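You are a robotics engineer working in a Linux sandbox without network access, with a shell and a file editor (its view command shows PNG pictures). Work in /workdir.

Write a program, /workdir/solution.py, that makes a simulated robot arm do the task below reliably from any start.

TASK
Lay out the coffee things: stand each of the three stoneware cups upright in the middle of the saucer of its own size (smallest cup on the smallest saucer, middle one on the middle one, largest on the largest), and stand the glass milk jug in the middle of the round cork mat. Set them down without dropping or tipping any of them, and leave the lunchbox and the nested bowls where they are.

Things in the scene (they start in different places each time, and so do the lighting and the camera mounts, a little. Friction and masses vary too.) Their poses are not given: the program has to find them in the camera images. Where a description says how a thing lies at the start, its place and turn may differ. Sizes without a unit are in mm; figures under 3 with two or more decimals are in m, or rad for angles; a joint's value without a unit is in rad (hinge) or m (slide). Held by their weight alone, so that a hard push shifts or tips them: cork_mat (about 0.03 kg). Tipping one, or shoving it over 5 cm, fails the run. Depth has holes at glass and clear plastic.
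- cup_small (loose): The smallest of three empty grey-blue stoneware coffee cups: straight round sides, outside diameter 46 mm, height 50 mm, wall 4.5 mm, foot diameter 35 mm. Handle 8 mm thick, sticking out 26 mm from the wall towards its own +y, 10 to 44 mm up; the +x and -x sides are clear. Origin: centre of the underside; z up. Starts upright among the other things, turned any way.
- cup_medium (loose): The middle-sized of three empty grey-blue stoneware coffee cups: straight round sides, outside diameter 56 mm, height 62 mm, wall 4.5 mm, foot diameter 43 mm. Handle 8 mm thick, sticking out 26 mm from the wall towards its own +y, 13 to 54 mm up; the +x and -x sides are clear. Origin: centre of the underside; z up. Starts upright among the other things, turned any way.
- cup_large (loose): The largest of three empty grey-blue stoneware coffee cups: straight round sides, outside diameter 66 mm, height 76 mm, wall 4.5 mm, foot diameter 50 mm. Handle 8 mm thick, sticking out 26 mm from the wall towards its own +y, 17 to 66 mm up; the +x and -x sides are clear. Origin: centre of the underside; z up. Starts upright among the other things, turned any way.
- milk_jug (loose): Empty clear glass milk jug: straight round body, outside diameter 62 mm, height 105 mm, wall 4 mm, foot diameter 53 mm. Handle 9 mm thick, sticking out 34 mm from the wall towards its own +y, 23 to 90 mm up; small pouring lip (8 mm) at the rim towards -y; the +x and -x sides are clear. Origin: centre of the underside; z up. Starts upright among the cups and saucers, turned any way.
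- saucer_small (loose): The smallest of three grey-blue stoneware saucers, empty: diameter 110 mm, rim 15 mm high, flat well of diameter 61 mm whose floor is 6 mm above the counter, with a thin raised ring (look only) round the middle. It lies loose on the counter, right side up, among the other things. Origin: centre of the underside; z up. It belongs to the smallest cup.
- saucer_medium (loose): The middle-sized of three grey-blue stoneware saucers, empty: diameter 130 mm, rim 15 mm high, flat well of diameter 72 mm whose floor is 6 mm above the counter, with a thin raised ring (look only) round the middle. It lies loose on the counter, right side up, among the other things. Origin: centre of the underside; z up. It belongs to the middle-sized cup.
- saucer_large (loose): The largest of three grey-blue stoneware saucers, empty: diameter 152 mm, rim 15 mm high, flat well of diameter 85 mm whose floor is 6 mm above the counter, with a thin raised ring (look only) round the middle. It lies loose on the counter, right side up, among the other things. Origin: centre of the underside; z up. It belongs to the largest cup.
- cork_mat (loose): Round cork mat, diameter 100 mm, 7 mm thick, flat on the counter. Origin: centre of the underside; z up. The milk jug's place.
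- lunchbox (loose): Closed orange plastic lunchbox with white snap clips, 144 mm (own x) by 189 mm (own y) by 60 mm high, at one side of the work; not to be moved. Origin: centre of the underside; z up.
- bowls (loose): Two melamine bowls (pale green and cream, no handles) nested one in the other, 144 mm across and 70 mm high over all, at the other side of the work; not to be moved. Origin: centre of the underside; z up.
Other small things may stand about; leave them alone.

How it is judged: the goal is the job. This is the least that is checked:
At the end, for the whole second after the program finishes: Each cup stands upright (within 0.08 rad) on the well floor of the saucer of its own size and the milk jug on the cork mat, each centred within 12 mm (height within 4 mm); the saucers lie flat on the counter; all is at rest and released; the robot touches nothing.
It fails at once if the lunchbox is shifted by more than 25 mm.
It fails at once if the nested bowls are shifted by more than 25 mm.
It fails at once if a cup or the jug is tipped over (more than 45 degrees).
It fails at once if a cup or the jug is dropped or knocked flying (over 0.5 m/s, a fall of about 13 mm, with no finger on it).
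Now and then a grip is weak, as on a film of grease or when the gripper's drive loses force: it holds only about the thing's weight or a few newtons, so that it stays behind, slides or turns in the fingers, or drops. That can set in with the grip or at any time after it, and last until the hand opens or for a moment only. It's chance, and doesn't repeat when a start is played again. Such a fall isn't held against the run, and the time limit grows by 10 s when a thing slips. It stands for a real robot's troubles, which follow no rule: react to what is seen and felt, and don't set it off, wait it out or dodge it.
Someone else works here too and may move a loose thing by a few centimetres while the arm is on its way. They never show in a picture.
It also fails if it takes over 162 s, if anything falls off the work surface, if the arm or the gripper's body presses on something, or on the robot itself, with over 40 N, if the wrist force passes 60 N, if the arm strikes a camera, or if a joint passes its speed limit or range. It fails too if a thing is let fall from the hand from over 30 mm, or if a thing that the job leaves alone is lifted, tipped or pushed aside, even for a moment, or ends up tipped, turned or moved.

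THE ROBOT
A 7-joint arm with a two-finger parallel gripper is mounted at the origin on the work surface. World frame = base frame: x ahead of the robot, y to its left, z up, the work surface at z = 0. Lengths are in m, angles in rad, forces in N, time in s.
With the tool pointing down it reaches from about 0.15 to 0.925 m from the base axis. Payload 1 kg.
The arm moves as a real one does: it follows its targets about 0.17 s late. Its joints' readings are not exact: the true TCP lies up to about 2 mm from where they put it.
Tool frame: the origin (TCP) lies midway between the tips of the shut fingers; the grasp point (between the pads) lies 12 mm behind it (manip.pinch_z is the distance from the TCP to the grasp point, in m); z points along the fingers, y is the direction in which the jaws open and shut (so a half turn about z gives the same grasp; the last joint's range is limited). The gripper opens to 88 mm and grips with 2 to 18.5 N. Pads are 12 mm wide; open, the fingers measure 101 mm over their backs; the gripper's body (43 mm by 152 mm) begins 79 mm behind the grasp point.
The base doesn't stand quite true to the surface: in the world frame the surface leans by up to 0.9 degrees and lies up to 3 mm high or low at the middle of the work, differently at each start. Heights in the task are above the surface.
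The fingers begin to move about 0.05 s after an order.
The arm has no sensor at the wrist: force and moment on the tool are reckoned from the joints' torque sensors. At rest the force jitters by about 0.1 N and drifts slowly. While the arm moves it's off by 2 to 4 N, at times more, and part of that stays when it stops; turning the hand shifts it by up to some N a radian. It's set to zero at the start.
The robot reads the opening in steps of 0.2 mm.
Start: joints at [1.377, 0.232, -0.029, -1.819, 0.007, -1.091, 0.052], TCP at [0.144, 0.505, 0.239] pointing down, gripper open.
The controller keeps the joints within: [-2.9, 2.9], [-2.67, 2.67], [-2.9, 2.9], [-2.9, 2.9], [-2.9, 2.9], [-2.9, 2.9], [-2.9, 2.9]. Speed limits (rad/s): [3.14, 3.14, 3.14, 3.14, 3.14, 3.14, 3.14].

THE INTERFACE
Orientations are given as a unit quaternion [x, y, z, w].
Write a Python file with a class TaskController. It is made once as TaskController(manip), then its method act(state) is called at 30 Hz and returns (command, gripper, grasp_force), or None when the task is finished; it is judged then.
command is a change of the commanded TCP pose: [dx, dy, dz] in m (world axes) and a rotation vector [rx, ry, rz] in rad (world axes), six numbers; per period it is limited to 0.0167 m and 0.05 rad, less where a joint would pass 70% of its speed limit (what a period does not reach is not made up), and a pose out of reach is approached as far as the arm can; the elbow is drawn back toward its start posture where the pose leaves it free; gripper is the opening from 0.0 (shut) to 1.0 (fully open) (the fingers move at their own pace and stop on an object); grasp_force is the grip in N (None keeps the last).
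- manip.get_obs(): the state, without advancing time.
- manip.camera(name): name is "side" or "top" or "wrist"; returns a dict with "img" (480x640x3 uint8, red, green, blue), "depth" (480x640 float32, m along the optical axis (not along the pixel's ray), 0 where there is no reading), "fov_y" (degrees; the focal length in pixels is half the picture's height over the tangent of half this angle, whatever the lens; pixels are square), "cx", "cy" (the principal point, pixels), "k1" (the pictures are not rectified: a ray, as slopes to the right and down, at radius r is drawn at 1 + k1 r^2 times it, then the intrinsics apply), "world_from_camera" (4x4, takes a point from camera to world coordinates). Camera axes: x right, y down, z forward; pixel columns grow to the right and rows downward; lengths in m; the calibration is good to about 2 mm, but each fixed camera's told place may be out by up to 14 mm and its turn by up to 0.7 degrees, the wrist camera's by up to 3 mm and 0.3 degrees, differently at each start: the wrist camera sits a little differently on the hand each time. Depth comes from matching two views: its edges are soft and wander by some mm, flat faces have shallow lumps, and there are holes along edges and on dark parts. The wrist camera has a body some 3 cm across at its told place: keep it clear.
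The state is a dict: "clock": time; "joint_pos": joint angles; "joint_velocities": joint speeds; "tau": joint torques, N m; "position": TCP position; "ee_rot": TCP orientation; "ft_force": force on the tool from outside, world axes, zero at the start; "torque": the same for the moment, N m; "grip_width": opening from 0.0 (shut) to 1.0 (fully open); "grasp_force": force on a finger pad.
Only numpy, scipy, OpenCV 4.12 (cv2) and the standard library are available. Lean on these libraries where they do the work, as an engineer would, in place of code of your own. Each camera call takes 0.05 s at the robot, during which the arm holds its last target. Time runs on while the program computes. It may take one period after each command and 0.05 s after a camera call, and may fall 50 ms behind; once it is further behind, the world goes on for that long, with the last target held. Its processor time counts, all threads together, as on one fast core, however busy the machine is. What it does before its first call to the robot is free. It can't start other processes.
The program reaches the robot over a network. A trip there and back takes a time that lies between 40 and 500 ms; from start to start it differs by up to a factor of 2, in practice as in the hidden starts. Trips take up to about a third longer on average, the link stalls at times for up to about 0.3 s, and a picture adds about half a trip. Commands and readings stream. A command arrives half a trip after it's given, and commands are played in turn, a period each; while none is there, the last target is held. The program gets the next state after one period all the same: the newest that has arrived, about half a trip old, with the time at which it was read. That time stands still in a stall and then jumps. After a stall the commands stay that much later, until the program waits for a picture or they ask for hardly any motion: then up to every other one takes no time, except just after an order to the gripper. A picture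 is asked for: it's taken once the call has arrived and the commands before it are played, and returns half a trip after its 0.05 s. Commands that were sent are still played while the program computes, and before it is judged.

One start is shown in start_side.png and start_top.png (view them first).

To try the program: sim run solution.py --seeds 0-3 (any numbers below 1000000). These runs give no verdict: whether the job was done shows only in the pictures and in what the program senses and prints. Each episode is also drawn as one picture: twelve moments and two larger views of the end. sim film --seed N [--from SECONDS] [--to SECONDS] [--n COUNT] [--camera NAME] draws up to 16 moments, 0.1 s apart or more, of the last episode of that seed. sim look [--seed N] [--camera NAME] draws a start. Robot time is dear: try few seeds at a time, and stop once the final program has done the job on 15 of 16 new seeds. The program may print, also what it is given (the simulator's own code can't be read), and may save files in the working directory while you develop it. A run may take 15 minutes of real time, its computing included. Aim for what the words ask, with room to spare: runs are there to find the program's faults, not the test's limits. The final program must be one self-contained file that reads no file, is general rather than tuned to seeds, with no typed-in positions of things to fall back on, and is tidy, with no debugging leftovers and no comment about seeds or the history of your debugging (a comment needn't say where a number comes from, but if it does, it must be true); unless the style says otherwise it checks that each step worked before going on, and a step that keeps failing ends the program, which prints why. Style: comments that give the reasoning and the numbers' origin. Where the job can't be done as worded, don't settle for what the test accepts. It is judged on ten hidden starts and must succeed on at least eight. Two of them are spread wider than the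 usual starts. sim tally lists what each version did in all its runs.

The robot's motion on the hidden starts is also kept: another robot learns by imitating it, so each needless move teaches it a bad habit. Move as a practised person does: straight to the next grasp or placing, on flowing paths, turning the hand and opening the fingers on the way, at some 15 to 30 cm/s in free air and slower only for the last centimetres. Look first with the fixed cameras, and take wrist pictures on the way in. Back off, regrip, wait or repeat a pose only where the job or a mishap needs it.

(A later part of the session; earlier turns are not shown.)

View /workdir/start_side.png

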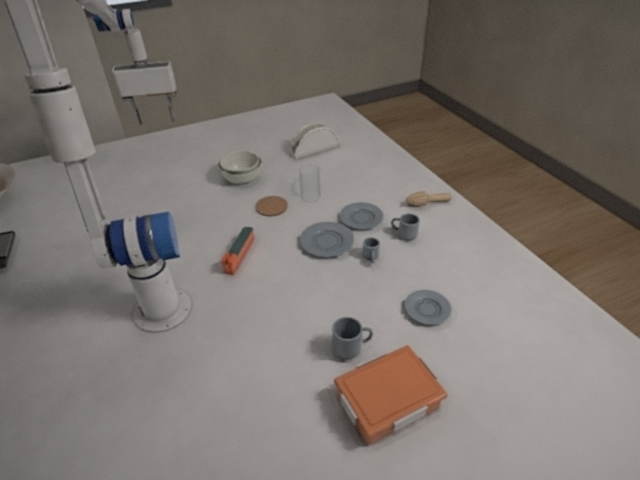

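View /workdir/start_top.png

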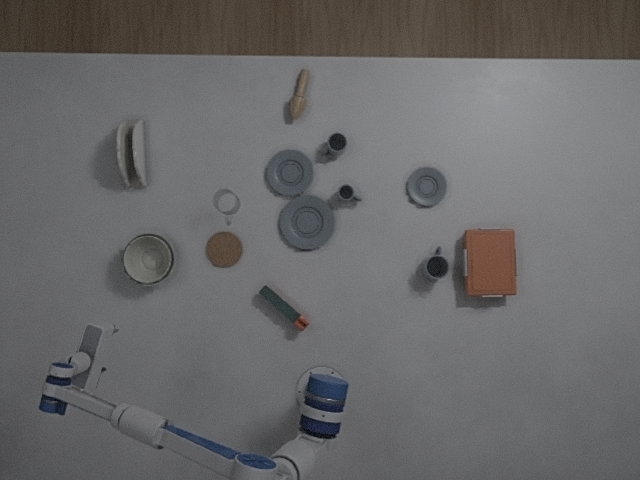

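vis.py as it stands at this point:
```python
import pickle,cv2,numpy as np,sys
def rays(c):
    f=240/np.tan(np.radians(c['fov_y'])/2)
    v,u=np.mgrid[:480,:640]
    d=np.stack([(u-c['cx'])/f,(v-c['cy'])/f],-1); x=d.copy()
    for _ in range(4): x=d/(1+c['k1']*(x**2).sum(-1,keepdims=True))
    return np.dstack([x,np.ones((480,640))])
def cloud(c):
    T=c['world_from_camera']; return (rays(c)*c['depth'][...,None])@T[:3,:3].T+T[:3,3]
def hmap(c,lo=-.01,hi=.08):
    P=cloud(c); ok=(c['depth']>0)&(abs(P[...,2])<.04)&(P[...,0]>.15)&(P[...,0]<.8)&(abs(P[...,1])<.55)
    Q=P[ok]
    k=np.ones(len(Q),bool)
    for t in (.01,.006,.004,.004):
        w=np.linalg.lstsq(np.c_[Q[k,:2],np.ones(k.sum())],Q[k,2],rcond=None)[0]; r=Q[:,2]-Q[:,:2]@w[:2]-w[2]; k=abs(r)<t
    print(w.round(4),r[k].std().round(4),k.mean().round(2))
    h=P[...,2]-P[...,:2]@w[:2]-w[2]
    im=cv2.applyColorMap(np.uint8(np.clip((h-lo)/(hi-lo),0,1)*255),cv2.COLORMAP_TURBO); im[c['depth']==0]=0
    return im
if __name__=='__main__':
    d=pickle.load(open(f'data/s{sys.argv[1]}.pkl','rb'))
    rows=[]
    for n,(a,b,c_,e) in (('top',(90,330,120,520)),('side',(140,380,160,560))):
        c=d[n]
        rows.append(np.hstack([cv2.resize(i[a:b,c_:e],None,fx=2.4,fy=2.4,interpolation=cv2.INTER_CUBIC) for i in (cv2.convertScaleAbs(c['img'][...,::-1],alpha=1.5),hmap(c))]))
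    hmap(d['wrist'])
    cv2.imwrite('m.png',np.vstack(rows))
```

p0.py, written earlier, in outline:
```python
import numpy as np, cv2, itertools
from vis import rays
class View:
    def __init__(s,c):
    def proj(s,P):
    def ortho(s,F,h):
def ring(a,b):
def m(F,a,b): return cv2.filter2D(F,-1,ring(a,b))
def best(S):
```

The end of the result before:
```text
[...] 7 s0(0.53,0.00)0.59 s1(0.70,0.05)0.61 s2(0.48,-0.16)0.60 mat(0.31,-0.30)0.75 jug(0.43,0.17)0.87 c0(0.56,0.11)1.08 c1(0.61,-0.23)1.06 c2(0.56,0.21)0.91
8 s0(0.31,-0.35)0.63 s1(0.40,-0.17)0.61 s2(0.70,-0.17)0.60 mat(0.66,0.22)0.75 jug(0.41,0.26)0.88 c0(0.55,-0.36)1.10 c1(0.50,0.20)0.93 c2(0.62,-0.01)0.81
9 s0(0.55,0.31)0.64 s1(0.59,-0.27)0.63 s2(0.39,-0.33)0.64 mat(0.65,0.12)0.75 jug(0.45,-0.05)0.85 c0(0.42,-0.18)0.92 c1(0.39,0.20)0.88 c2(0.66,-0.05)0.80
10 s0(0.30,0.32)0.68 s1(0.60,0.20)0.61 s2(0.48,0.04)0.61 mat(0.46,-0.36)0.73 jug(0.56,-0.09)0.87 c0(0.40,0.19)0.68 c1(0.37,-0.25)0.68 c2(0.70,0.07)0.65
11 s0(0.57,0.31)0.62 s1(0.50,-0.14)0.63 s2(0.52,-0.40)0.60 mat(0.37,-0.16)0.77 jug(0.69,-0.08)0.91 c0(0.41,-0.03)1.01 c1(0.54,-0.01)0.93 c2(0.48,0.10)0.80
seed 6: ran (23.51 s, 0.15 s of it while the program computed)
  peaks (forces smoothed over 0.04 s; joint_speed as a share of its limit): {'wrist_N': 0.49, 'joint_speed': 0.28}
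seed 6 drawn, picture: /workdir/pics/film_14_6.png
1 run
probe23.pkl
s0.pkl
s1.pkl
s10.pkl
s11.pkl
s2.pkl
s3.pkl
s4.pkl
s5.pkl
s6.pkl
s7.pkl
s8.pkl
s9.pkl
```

```bash
cd /workdir; cat > v3.py <<'E'
import pickle,cv2,numpy as np
from vis import *
from scipy.spatial.transform import Rotation as R
log,pics=pickle.load(open('data/probe23.pkl','rb'))
t=[]
for tag,c,p,yaw,i in pics[1:]:
    if tag=='side': continue
    print(tag,p.round(4),log[min(i,len(log)-1)][0]['position'].round(4),c['world_from_camera'][:3,3].round(4),end=' ')
    h=hmap(c,-.005,.11)
    if 'rest' in tag or tag in('s1','s2'): continue
    t.append(np.hstack([cv2.convertScaleAbs(c['img'][...,::-1],alpha=1.4),h]))
cv2.imwrite('m.png',np.vstack([np.hstack(t[i:i+2]) for i in (0,2,4)]))
np.set_printoptions(suppress=True,linewidth=200)
for st,p,y,g in log[:150:3]+log[-85::2]: print(round(st['clock'],3),p.round(4),(1000*(st['position']-p)).round(1),st['ft_force'].round(1),g,round(st['grip_width'],3),round(st['grasp_force'],1))
E
python3 v3.py
```

View /workdir/m.png

View /workdir/pics/film_14_6.png

```text
s1 [0.427 0.267 0.14 ] [0.4094 0.2804 0.1467] [0.4733 0.3185 0.2911] [-0.0172  0.0014  0.0134] 0.0008 0.76
s0 [0.637 0.147 0.14 ] [0.6096 0.1629 0.1405] [0.6927 0.1815 0.2889] [-0.0171  0.0033  0.0143] 0.0008 0.87
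s2 [0.409 0.114 0.14 ] [0.4412 0.1198 0.1408] [0.482  0.1478 0.2894] [-0.0173  0.0033  0.0129] 0.0008 0.76
jug [ 0.502 -0.003  0.145] [0.474  0.0346 0.1444] [0.5615 0.0257 0.2938] [-0.0172  0.0054  0.0134] 0.0008 0.78
jug_rest [ 0.502 -0.003  0.145] [ 0.5025 -0.0022  0.1453] [0.5718 0.0113 0.2941] [-0.0171  0.0056  0.0135] 0.0008 0.77
c2 [ 0.667 -0.012  0.125] [ 0.6347 -0.0097  0.1301] [0.6988 0.0454 0.2758] [-0.0181  0.0029  0.0152] 0.0008 0.8
c2_rest [ 0.667 -0.012  0.125] [ 0.6672 -0.0114  0.1258] [0.7062 0.0471 0.2743] [-0.0177  0.0028  0.015 ] 0.0008 0.8
c0 [ 0.457 -0.165  0.125] [ 0.4822 -0.1464  0.1259] [ 0.52   -0.1158  0.2744] [-0.0162  0.0052  0.0133] 0.0008 0.86
c0_rest [ 0.457 -0.165  0.125] [ 0.4567 -0.1656  0.1258] [ 0.5128 -0.1223  0.2743] [-0.0162  0.0053  0.0132] 0.0008 0.86
c1 [ 0.37  -0.228  0.125] [ 0.4143 -0.1957  0.1257] [ 0.4468 -0.1848  0.2744] [-0.0159  0.0064  0.0131] 0.0007 0.95
c1_rest [ 0.37  -0.228  0.125] [ 0.3698 -0.2281  0.1258] [ 0.4334 -0.1973  0.2743] [-0.0157  0.0065  0.013 ] 0.0007 0.94
mat [ 0.619 -0.237  0.14 ] [ 0.5864 -0.2367  0.139 ] [ 0.6785 -0.2471  0.2888] [-0.0158  0.0065  0.0144] 0.0008 0.92
shut [ 0.3  -0.15  0.15] [ 0.3002 -0.1496  0.1507] [ 0.3691 -0.1634  0.2993] [-0.0154  0.0073  0.0121] 0.0008 0.92
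0.0 [0.1439 0.5043 0.2377] [-0.2  0.2  0.1] [0. 0. 0.] 1.0 0.999 0.0
0.458 [0.1466 0.502  0.2368] [-2.8  2.4  1. ] [ 0.   0.1 -0. ] 1.0 0.999 0.0
0.55 [0.1521 0.4974 0.2349] [-8.4  7.   2.9] [ 0. -0. -0.] 1.0 0.999 0.0
0.658 [0.1603 0.4905 0.2321] [-16.6  13.9   5.7] [0.1 0.  0. ] 1.0 0.999 0.0
0.758 [0.1709 0.4817 0.2284] [-26.2  22.4   8.9] [-0.8  0.2  0.4] 1.0 0.999 0.0
0.858 [0.1834 0.4712 0.2241] [-34.4  29.3  11.7] [-1.   0.5  0.9] 1.0 0.999 0.0
0.95 [0.1977 0.4592 0.2191] [-41.9  35.7  14.6] [-1.4  0.2 -0. ] 1.0 0.999 0.0
1.05 [0.2135 0.4459 0.2137] [-48.1  41.   17.1] [-1.6  1.1 -0. ] 1.0 0.999 0.0
1.158 [0.2305 0.4317 0.2078] [-52.9  45.1  19. ] [-1.4  0.6  1.3] 1.0 0.999 0.0
1.258 [0.2483 0.4168 0.2017] [-57.6  49.3  20.7] [-0.7  0.8  0.6] 1.0 0.999 0.0
1.358 [0.2667 0.4014 0.1953] [-61.1  52.2  22. ] [-0.5  0.5  1.1] 1.0 0.999 0.0
1.45 [0.2854 0.3857 0.1889] [-64.9  55.5  23.3] [-0.8  0.9  0.2] 1.0 0.999 0.0
1.558 [0.3041 0.37   0.1824] [-64.9  55.6  24. ] [-0.7  0.4 -0. ] 1.0 0.999 0.0
1.658 [0.3225 0.3546 0.1761] [-65.3  56.   24.6] [ 0.4 -0.8 -0.3] 1.0 0.999 0.0
1.758 [0.3403 0.3397 0.1699] [-64.7  55.4  24.4] [-1.2 -0.6 -0.4] 1.0 0.999 0.0
1.85 [0.3572 0.3255 0.1641] [-64.6  55.2  24.4] [-0.5 -0.2  0.6] 1.0 0.999 0.0
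1.958 [0.373  0.3122 0.1586] [-60.4  51.6  22.9] [ 0.5 -0.3  0.1] 1.0 0.999 0.0
2.058 [0.3873 0.3002 0.1537] [-56.6  48.4  21.6] [-0.1  0.1  0.6] 1.0 0.999 0.0
2.15 [0.3999 0.2897 0.1494] [-53.3  45.4  20.4] [ 0.5  0.8 -0.1] 1.0 0.999 0.0
2.258 [0.4104 0.2809 0.1457] [-46.8  38.4  17.2] [-0.6 -0.3  0.1] 1.0 0.999 0.0
2.358 [0.4186 0.274  0.1429] [-40.3  32.2  14.5] [ 0.2 -0.5 -0.3] 1.0 0.999 0.0
2.458 [0.4242 0.2694 0.141 ] [-32.4  25.5  11.8] [ 0.9 -0.5  0.2] 1.0 0.999 0.0
2.558 [0.4268 0.2672 0.1401] [-23.4  17.9   8.7] [ 0.8 -0.8  0.3] 1.0 0.999 0.0
2.958 [0.4283 0.2662 0.14  ] [-1.8  1.1  1. ] [ 0.9 -1.4  0.3] 1.0 0.999 0.0
3.05 [0.4349 0.2625 0.14  ] [-8.   5.   0.9] [ 1.  -1.3  0.4] 1.0 0.999 0.0
3.158 [0.4461 0.2561 0.14  ] [-19.1  11.5   0.9] [ 1.  -1.3  0.4] 1.0 0.999 0.0
3.258 [0.4612 0.2475 0.14  ] [-33.2  19.7   0.8] [ 1.2 -1.1  0.1] 1.0 0.999 0.0
3.358 [0.4793 0.2371 0.14  ] [-46.6  27.8   0.9] [ 0.9 -1.7 -0.1] 1.0 0.999 0.0
3.458 [0.4995 0.2256 0.14  ] [-57.7  34.    0.9] [ 0.4 -1.1  0.2] 1.0 0.999 0.0
3.558 [0.521  0.2133 0.14  ] [-65.8  38.6   0.9] [ 0.9 -1.6  0.1] 1.0 0.999 0.0
3.658 [0.543  0.2007 0.14  ] [-71.2  41.7   0.8] [-0.9 -1.6 -0.1] 1.0 0.999 0.0
3.758 [0.5645 0.1884 0.14  ] [-73.7  43.1   0.8] [-0.3 -1.8  0.3] 1.0 0.999 0.0
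3.858 [0.5847 0.1769 0.14  ] [-73.2  42.8   0.8] [-0.4 -1.  -0.6] 1.0 0.999 0.0
3.958 [0.6028 0.1665 0.14  ] [-69.7  40.7   0.8] [ 0.6 -0.8 -0.8] 1.0 0.999 0.0
4.058 [0.6179 0.1579 0.14  ] [-63.6  37.    0.7] [ 0.7 -1.6  0.9] 1.0 0.999 0.0
4.158 [0.6291 0.1515 0.14  ] [-55.   31.9   0.7] [ 0.4 -2.2  0.4] 1.0 0.999 0.0
4.258 [0.6357 0.1478 0.14  ] [-42.7  24.7   0.6] [-0.1 -1.7  0.1] 1.0 0.999 0.0
4.358 [0.6366 0.1469 0.14  ] [-27.   15.9   0.5] [ 0.6 -1.5 -0.1] 1.0 0.999 0.0
4.758 [0.6309 0.1461 0.14  ] [5.6 1.6 0.6] [-0.3 -2.5  0.1] 1.0 0.999 0.0
4.85 [0.6193 0.1444 0.14  ] [17.4  3.4  0.8] [-0.2 -2.4 -0. ] 1.0 0.999 0.0
4.958 [0.6029 0.1421 0.14  ] [33.9  5.8  0.7] [-0.1 -2.4  0. ] 1.0 0.999 0.0
5.058 [0.5828 0.1392 0.14  ] [51.   8.5  0. ] [ 1.  -2.1  0.2] 1.0 0.999 0.0
5.15 [0.5599 0.1358 0.14  ] [65.5 10.1 -0.2] [ 1.3 -2.  -0.6] 1.0 0.999 0.0
5.258 [0.5355 0.1323 0.14  ] [75.1 10.2  0.1] [ 1.2 -2.1  0.5] 1.0 0.999 0.0
5.35 [0.5105 0.1287 0.14  ] [83.8 11.2  0.3] [ 0.3 -1.2  0.9] 1.0 0.999 0.0
5.45 [0.4861 0.1252 0.14  ] [87.2 11.8  0.5] [ 1.4 -1.8  0.9] 1.0 0.999 0.0
5.558 [0.4632 0.1218 0.14  ] [84.6 12.2  0.5] [ 1.3 -3.3 -0.4] 1.0 0.999 0.0
5.658 [0.4431 0.1189 0.14  ] [80.  12.6  0.5] [ 3.  -1.9  0.1] 1.0 0.999 0.0
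5.758 [0.4267 0.1166 0.14  ] [71.8 11.7  0.6] [ 0.2 -0.9  0.7] 1.0 0.999 0.0
5.858 [0.4151 0.1149 0.14  ] [59.9  9.9  0.7] [ 1.9 -2.2 -0.8] 1.0 0.999 0.0
18.425 [ 0.3042 -0.1511  0.1499] [ 72.8 -19.1  -1.2] [ 0.9 -3.  -0.3] 1.0 0.999 0.0
18.492 [ 0.3011 -0.1503  0.15  ] [ 62.4 -16.2  -0.9] [ 0.8 -3.8  0.3] 1.0 0.999 0.0
18.558 [ 0.3  -0.15  0.15] [ 50.9 -13.1  -0.5] [ 1.2 -3.8  0.4] 1.0 0.999 0.0
18.625 [ 0.3  -0.15  0.15] [ 39.4 -10.   -0.1] [ 0.1 -3.2 -0. ] 0 0.999 0.0
18.683 [ 0.3  -0.15  0.15] [30.3 -7.5  0.1] [ 1.2 -3.6  0.2] 0 0.999 0.0
18.758 [ 0.3  -0.15  0.15] [20.3 -4.8  0.4] [ 1.  -4.1 -0.2] 0 0.999 0.0
18.817 [ 0.3  -0.15  0.15] [13.8 -3.2  0.6] [ 0.8 -4.1 -0.1] 0 0.999 0.0
18.892 [ 0.3  -0.15  0.15] [ 7.5 -1.5  0.8] [ 1.  -4.1 -0.6] 0 0.999 0.0
18.958 [ 0.3  -0.15  0.15] [ 3.8 -0.5  0.8] [ 0.6 -3.4  0.4] 0 0.991 0.0
19.025 [ 0.3  -0.15  0.15] [1.9 0.1 0.9] [ 0.8 -3.5  0. ] 0 0.9 0.0
19.092 [ 0.3  -0.15  0.15] [1.1 0.3 0.8] [ 1.2 -3.1 -0. ] 0 0.77 0.0
19.158 [ 0.3  -0.15  0.15] [0.6 0.1 0.8] [ 1.4 -3.1  0.2] 0 0.632 0.0
19.225 [ 0.3  -0.15  0.15] [0.4 0.2 0.7] [ 1.5 -3.   0.2] 0 0.492 0.0
19.292 [ 0.3  -0.15  0.15] [0.4 0.3 0.7] [ 1.6 -3.   0.4] 0 0.35 0.0
19.358 [ 0.3  -0.15  0.15] [0.4 0.4 0.7] [ 1.6 -3.   0.4] 0 0.207 0.0
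19.425 [ 0.3  -0.15  0.15] [0.3 0.4 0.7] [ 1.7 -3.1  0.4] 0 0.071 0.0
19.483 [ 0.3  -0.15  0.15] [0.3 0.4 0.7] [ 1.7 -3.1  0.4] 0 0.022 0.0
19.55 [ 0.3  -0.15  0.15] [0.3 0.4 0.7] [ 1.7 -3.1  0.3] 0 0.006 0.0
19.625 [ 0.3  -0.15  0.15] [0.3 0.4 0.7] [ 1.7 -3.1  0.4] 0 0.006 0.0
19.692 [ 0.3  -0.15  0.15] [0.3 0.4 0.7] [ 1.7 -3.2  0.3] 0 0.006 0.0
19.758 [ 0.3  -0.15  0.15] [0.2 0.4 0.7] [ 1.7 -3.2  0.5] 0 0.006 0.0
19.825 [ 0.3  -0.15  0.15] [0.2 0.4 0.7] [ 1.8 -3.2  0.4] 0 0.006 0.0
19.892 [ 0.3  -0.15  0.15] [0.2 0.4 0.7] [ 1.7 -3.2  0.4] 0 0.006 0.0
20.742 [ 0.3  -0.15  0.15] [0.2 0.5 0.7] [ 1.7 -3.1  0.4] 1 0.006 0.0
20.808 [ 0.3  -0.15  0.15] [0.2 0.5 0.7] [ 1.7 -3.1  0.5] 1 0.006 0.0
20.875 [ 0.3  -0.15  0.15] [0.2 0.5 0.7] [ 1.6 -3.2  0.5] 1 0.006 0.0
20.933 [ 0.3  -0.15  0.15] [0.2 0.5 0.7] [ 1.6 -3.2  0.5] 1 0.014 0.0
21.0 [ 0.3  -0.15  0.15] [0.2 0.4 0.7] [ 1.5 -3.2  0.6] 1 0.107 0.0
21.075 [ 0.3  -0.15  0.15] [0.3 0.5 0.7] [ 1.6 -3.3  0.3] 1 0.253 0.0
21.133 [ 0.3  -0.15  0.15] [0.3 0.5 0.7] [ 1.7 -3.3  0.4] 1 0.373 0.0
21.2 [ 0.3  -0.15  0.15] [0.2 0.5 0.7] [ 1.5 -3.3  0.3] 1 0.515 0.0
21.275 [ 0.3  -0.15  0.15] [0.2 0.5 0.7] [ 1.7 -3.3  0.4] 1 0.673 0.0
21.333 [ 0.3  -0.15  0.15] [0.2 0.5 0.7] [ 1.6 -3.3  0.4] 1 0.798 0.0
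21.4 [ 0.3  -0.15  0.15] [0.2 0.5 0.7] [ 1.7 -3.3  0.5] 1 0.932 0.0
21.467 [ 0.3  -0.15  0.15] [0.2 0.5 0.7] [ 1.6 -3.4  0.5] 1 0.983 0.0
21.542 [ 0.3  -0.15  0.15] [0.2 0.5 0.7] [ 1.6 -3.3  0.4] 1 0.997 0.0
21.608 [ 0.3  -0.15  0.15] [0.2 0.5 0.7] [ 1.7 -3.4  0.5] 1 0.999 0.0
21.667 [ 0.3  -0.15  0.15] [0.2 0.5 0.7] [ 1.7 -3.3  0.5] 1 0.999 0.0
21.742 [ 0.3  -0.15  0.15] [0.2 0.5 0.7] [ 1.7 -3.4  0.5] 1 0.999 0.0
21.808 [ 0.3  -0.15  0.15] [0.2 0.5 0.7] [ 1.7 -3.4  0.5] 1 0.999 0.0
21.875 [ 0.3  -0.15  0.15] [0.2 0.5 0.7] [ 1.8 -3.4  0.5] 1 0.999 0.0
21.942 [ 0.3  -0.15  0.15] [0.2 0.5 0.7] [ 1.8 -3.4  0.5] 1 0.999 0.0
22.008 [ 0.3  -0.15  0.15] [0.2 0.5 0.7] [ 1.7 -3.4  0.5] 1 0.999 0.0
```

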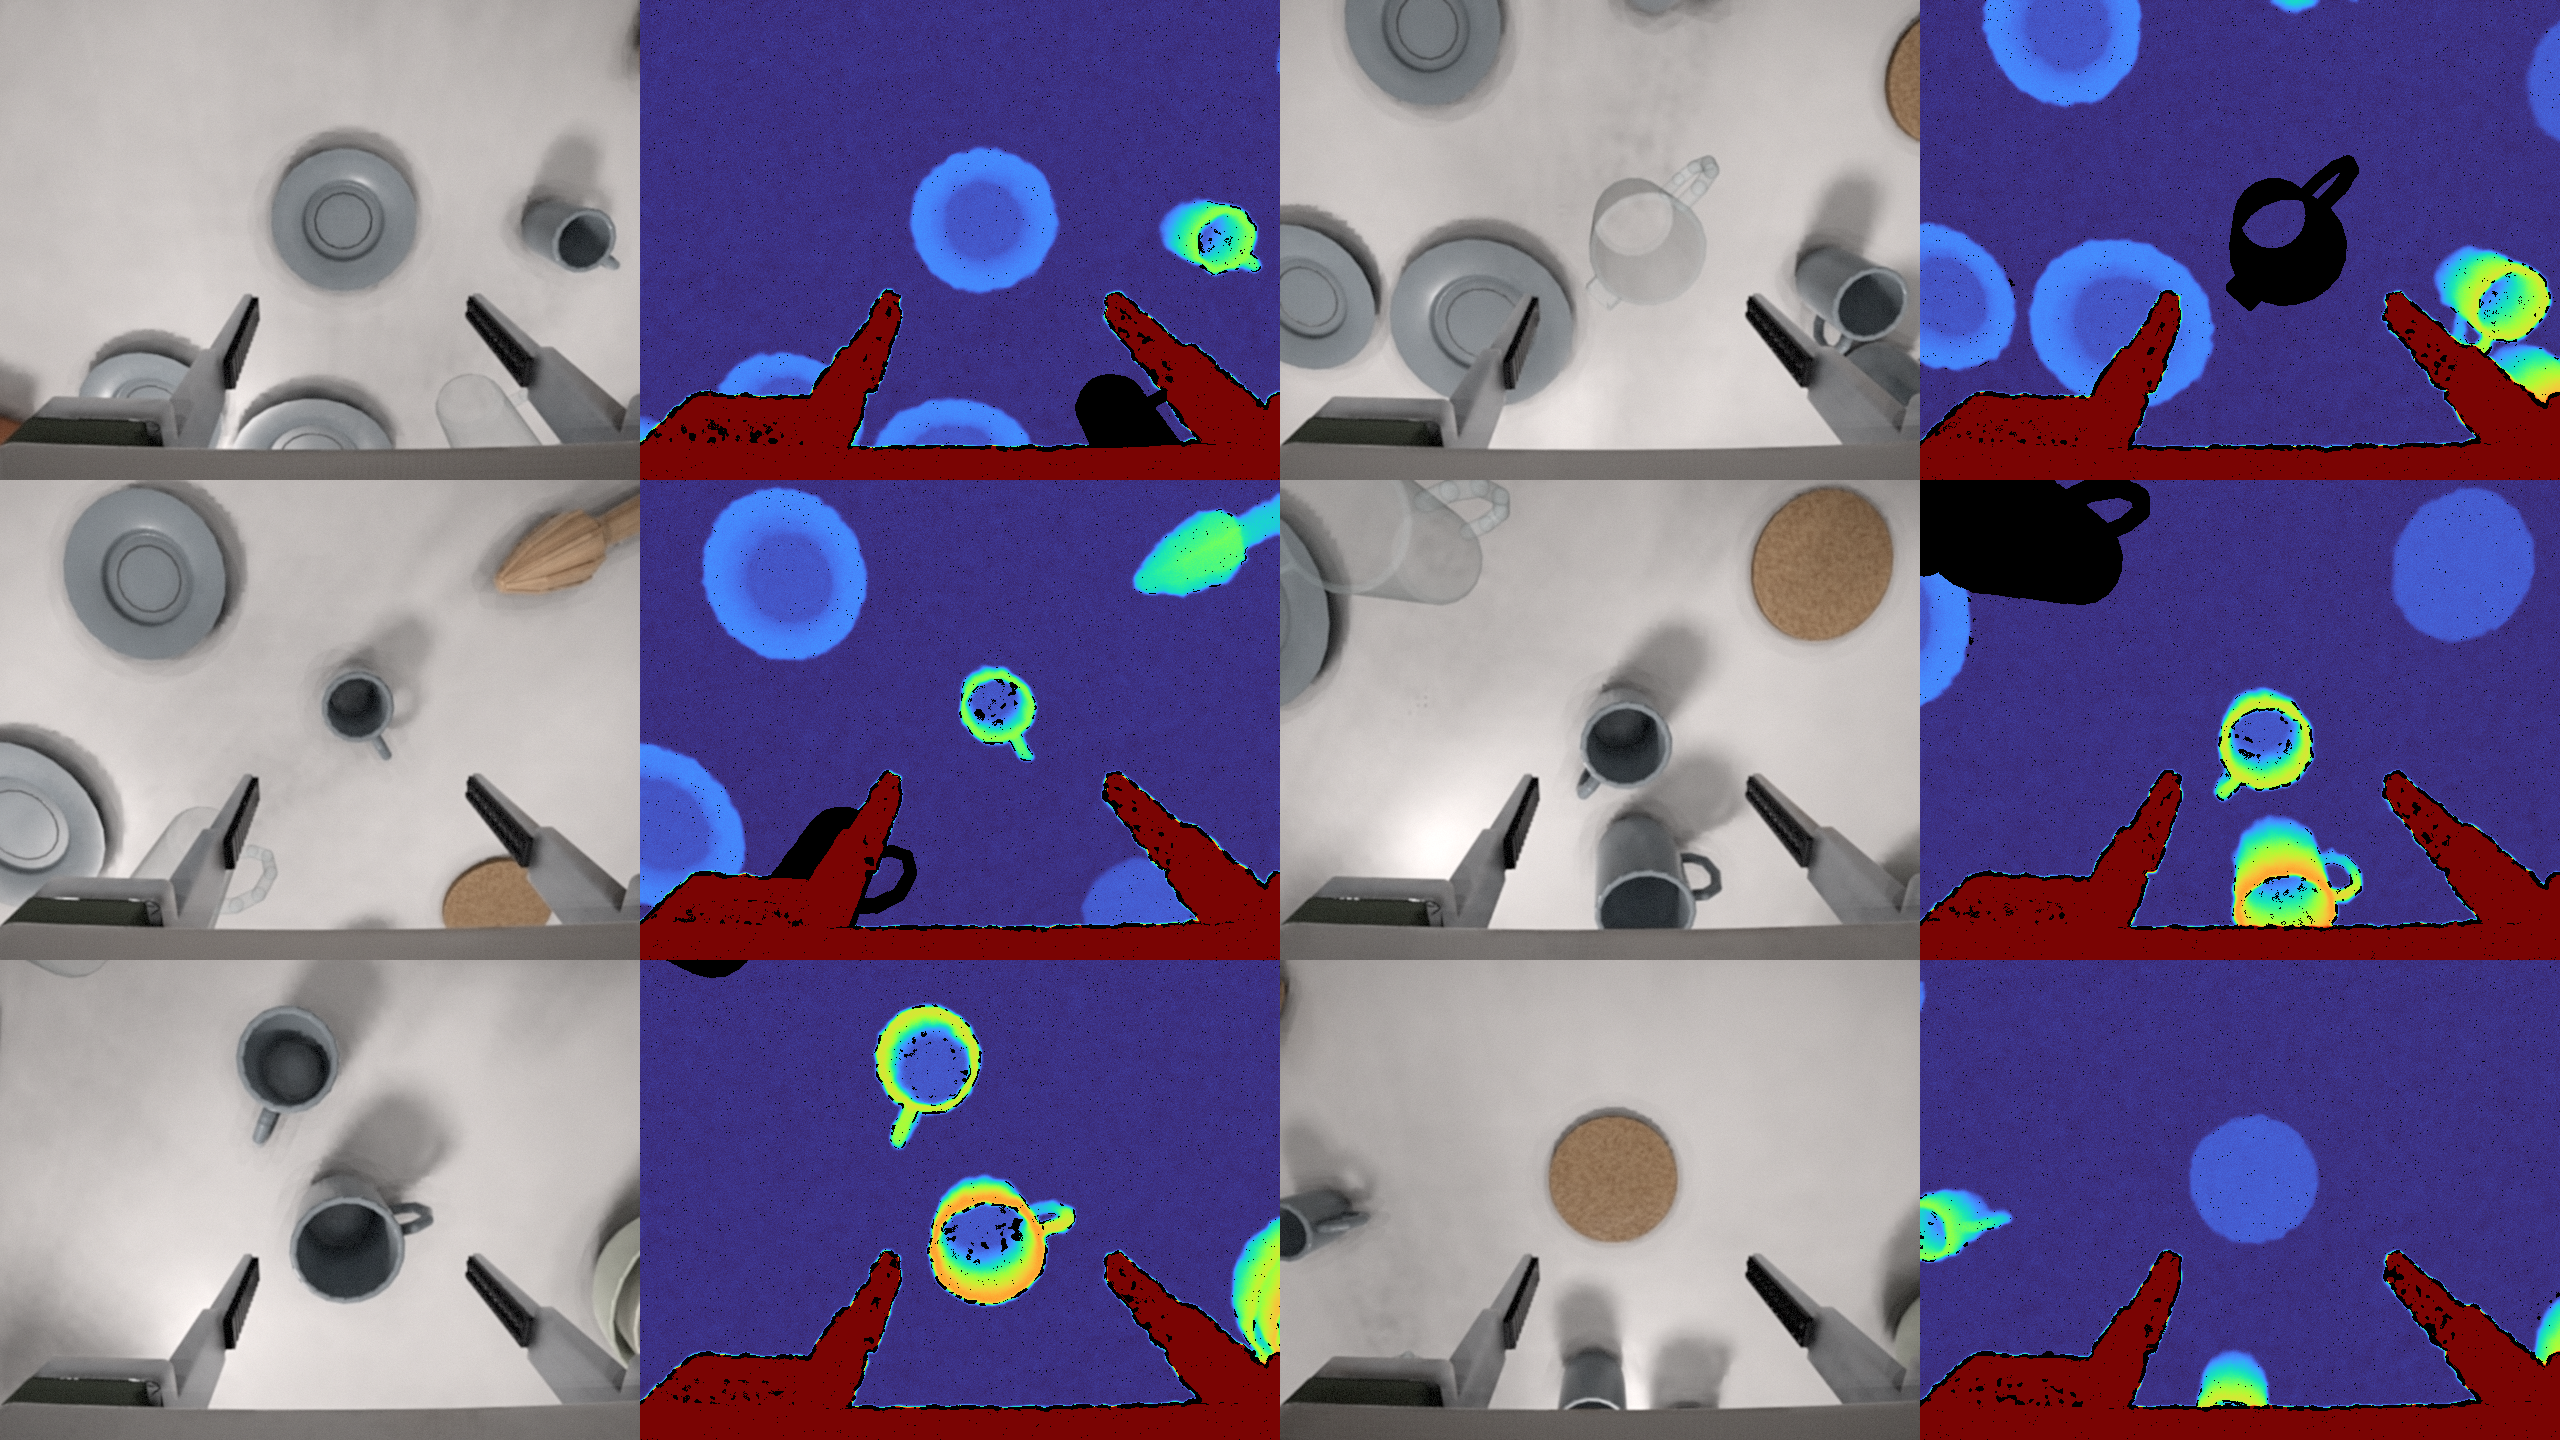

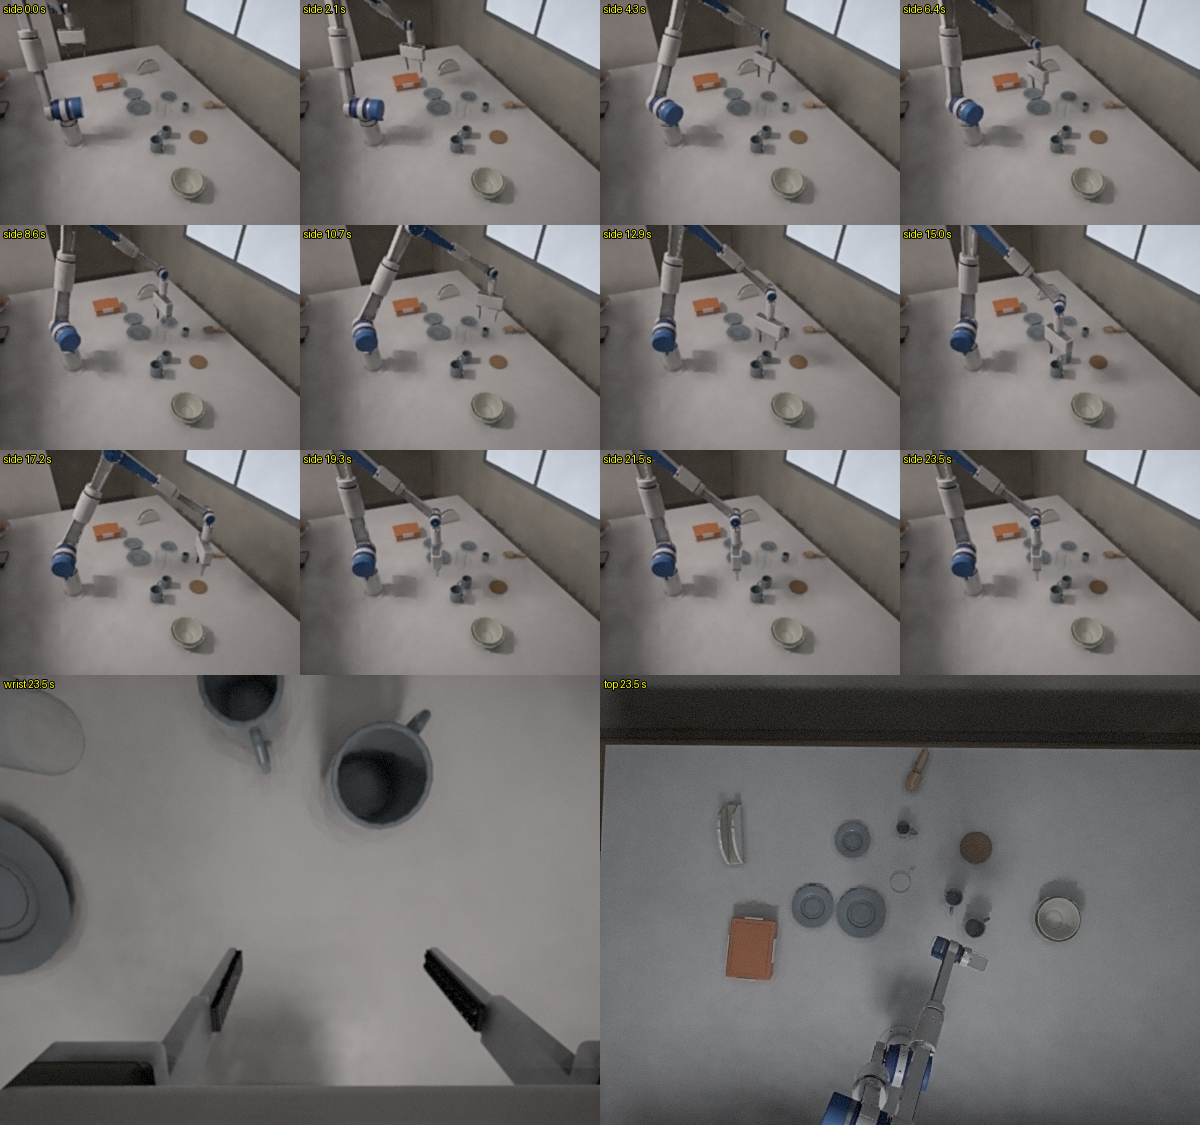

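```bash
cd /workdir; cat > v4.py <<'E'
import pickle,cv2,numpy as np
from p0 import *
from scipy.spatial.transform import Rotation as R
np.set_printoptions(suppress=True,linewidth=200,precision=3)
log,pics=pickle.load(open('data/probe23.pkl','rb'))
D={p[0]:p for p in pics}
can=np.full((1000,1600,3),255,np.uint8)
def dots(x,y,ox,oy,s,col=(0,0,0)):
    u=np.int32(ox+x*s); v=np.int32(oy-y*s); k=(u>=0)&(u<1600)&(v>=0)&(v<1000); can[v[k],u[k]]=col
for k,col in (('c1_rest',(255,0,0)),('shut',(0,0,255))):
    tag,c,p,yaw,i=D[k]; v=View(c); st=log[i][0]; Q=(v.P[c['depth']>0]-st['position'])@R.from_quat(st['ee_rot']).as_matrix(); Q=Q[Q[:,2]<.01]
    dots(Q[:,1],-Q[:,2],400,400,3000,col); dots(Q[:,0],-Q[:,2],1000,400,3000,col)
    print(k,yaw-np.arctan2(p[1],p[0]),st['joint_pos'])
for y in range(0,101,10): cv2.line(can,(0,400-3*y),(1200,400-3*y),(200,200,200))
for x in range(-100,101,20): cv2.line(can,(400+3*x,100),(400+3*x,400),(200,200,200))
from scipy.optimize import least_squares
for j,(k,Rr,lo) in enumerate((('s0',.05,.011),('s2',.07,.011),('c1_rest',.031,.06),('c2_rest',.021,.035))):
    tag,c,p,yaw,i=D[k]; v=View(c); P=v.P[c['depth']>0]; h=P[:,2]-P[:,:2]@v.w[:2]-v.w[2]
    m_=(h>lo)&(h<lo+.025)&(np.hypot(*(P[:,:2]-p[:2]).T)<Rr+.025)
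    x=least_squares(lambda x:np.hypot(*(P[m_,:2]-x).T)-Rr,p[:2],loss='cauchy',f_scale=.003).x; print(k,x,p)
    r=np.hypot(*(P[:,:2]-x).T); m_=(r<.085)&(h<.085); dots(r[m_],h[m_],20+400*j,900,4500)
for y in range(0,81,10): cv2.line(can,(0,900-int(4.5*y)),(1600,900-int(4.5*y)),(0,200,0))
for j in range(4):
  for x in range(0,81,10): cv2.line(can,(20+400*j+int(4.5*x),540),(20+400*j+int(4.5*x),900),(0,200,0))
cv2.imwrite('m.png',can)
E
python3 v4.py
```

View /workdir/m.png

```text
c1_rest 0.8 [-0.326  0.243 -0.175 -2.121  0.059 -0.782 -0.785]
shut 0.06364760900080607 [-0.21   0.018 -0.159 -2.305  0.004 -0.819  0.029]
s0 [0.638 0.153] [0.637 0.147 0.14 ]
s2 [0.411 0.122] [0.409 0.114 0.14 ]
c1_rest [ 0.373 -0.22 ] [ 0.37  -0.228  0.125]
c2_rest [ 0.675 -0.004] [ 0.667 -0.012  0.125]
```

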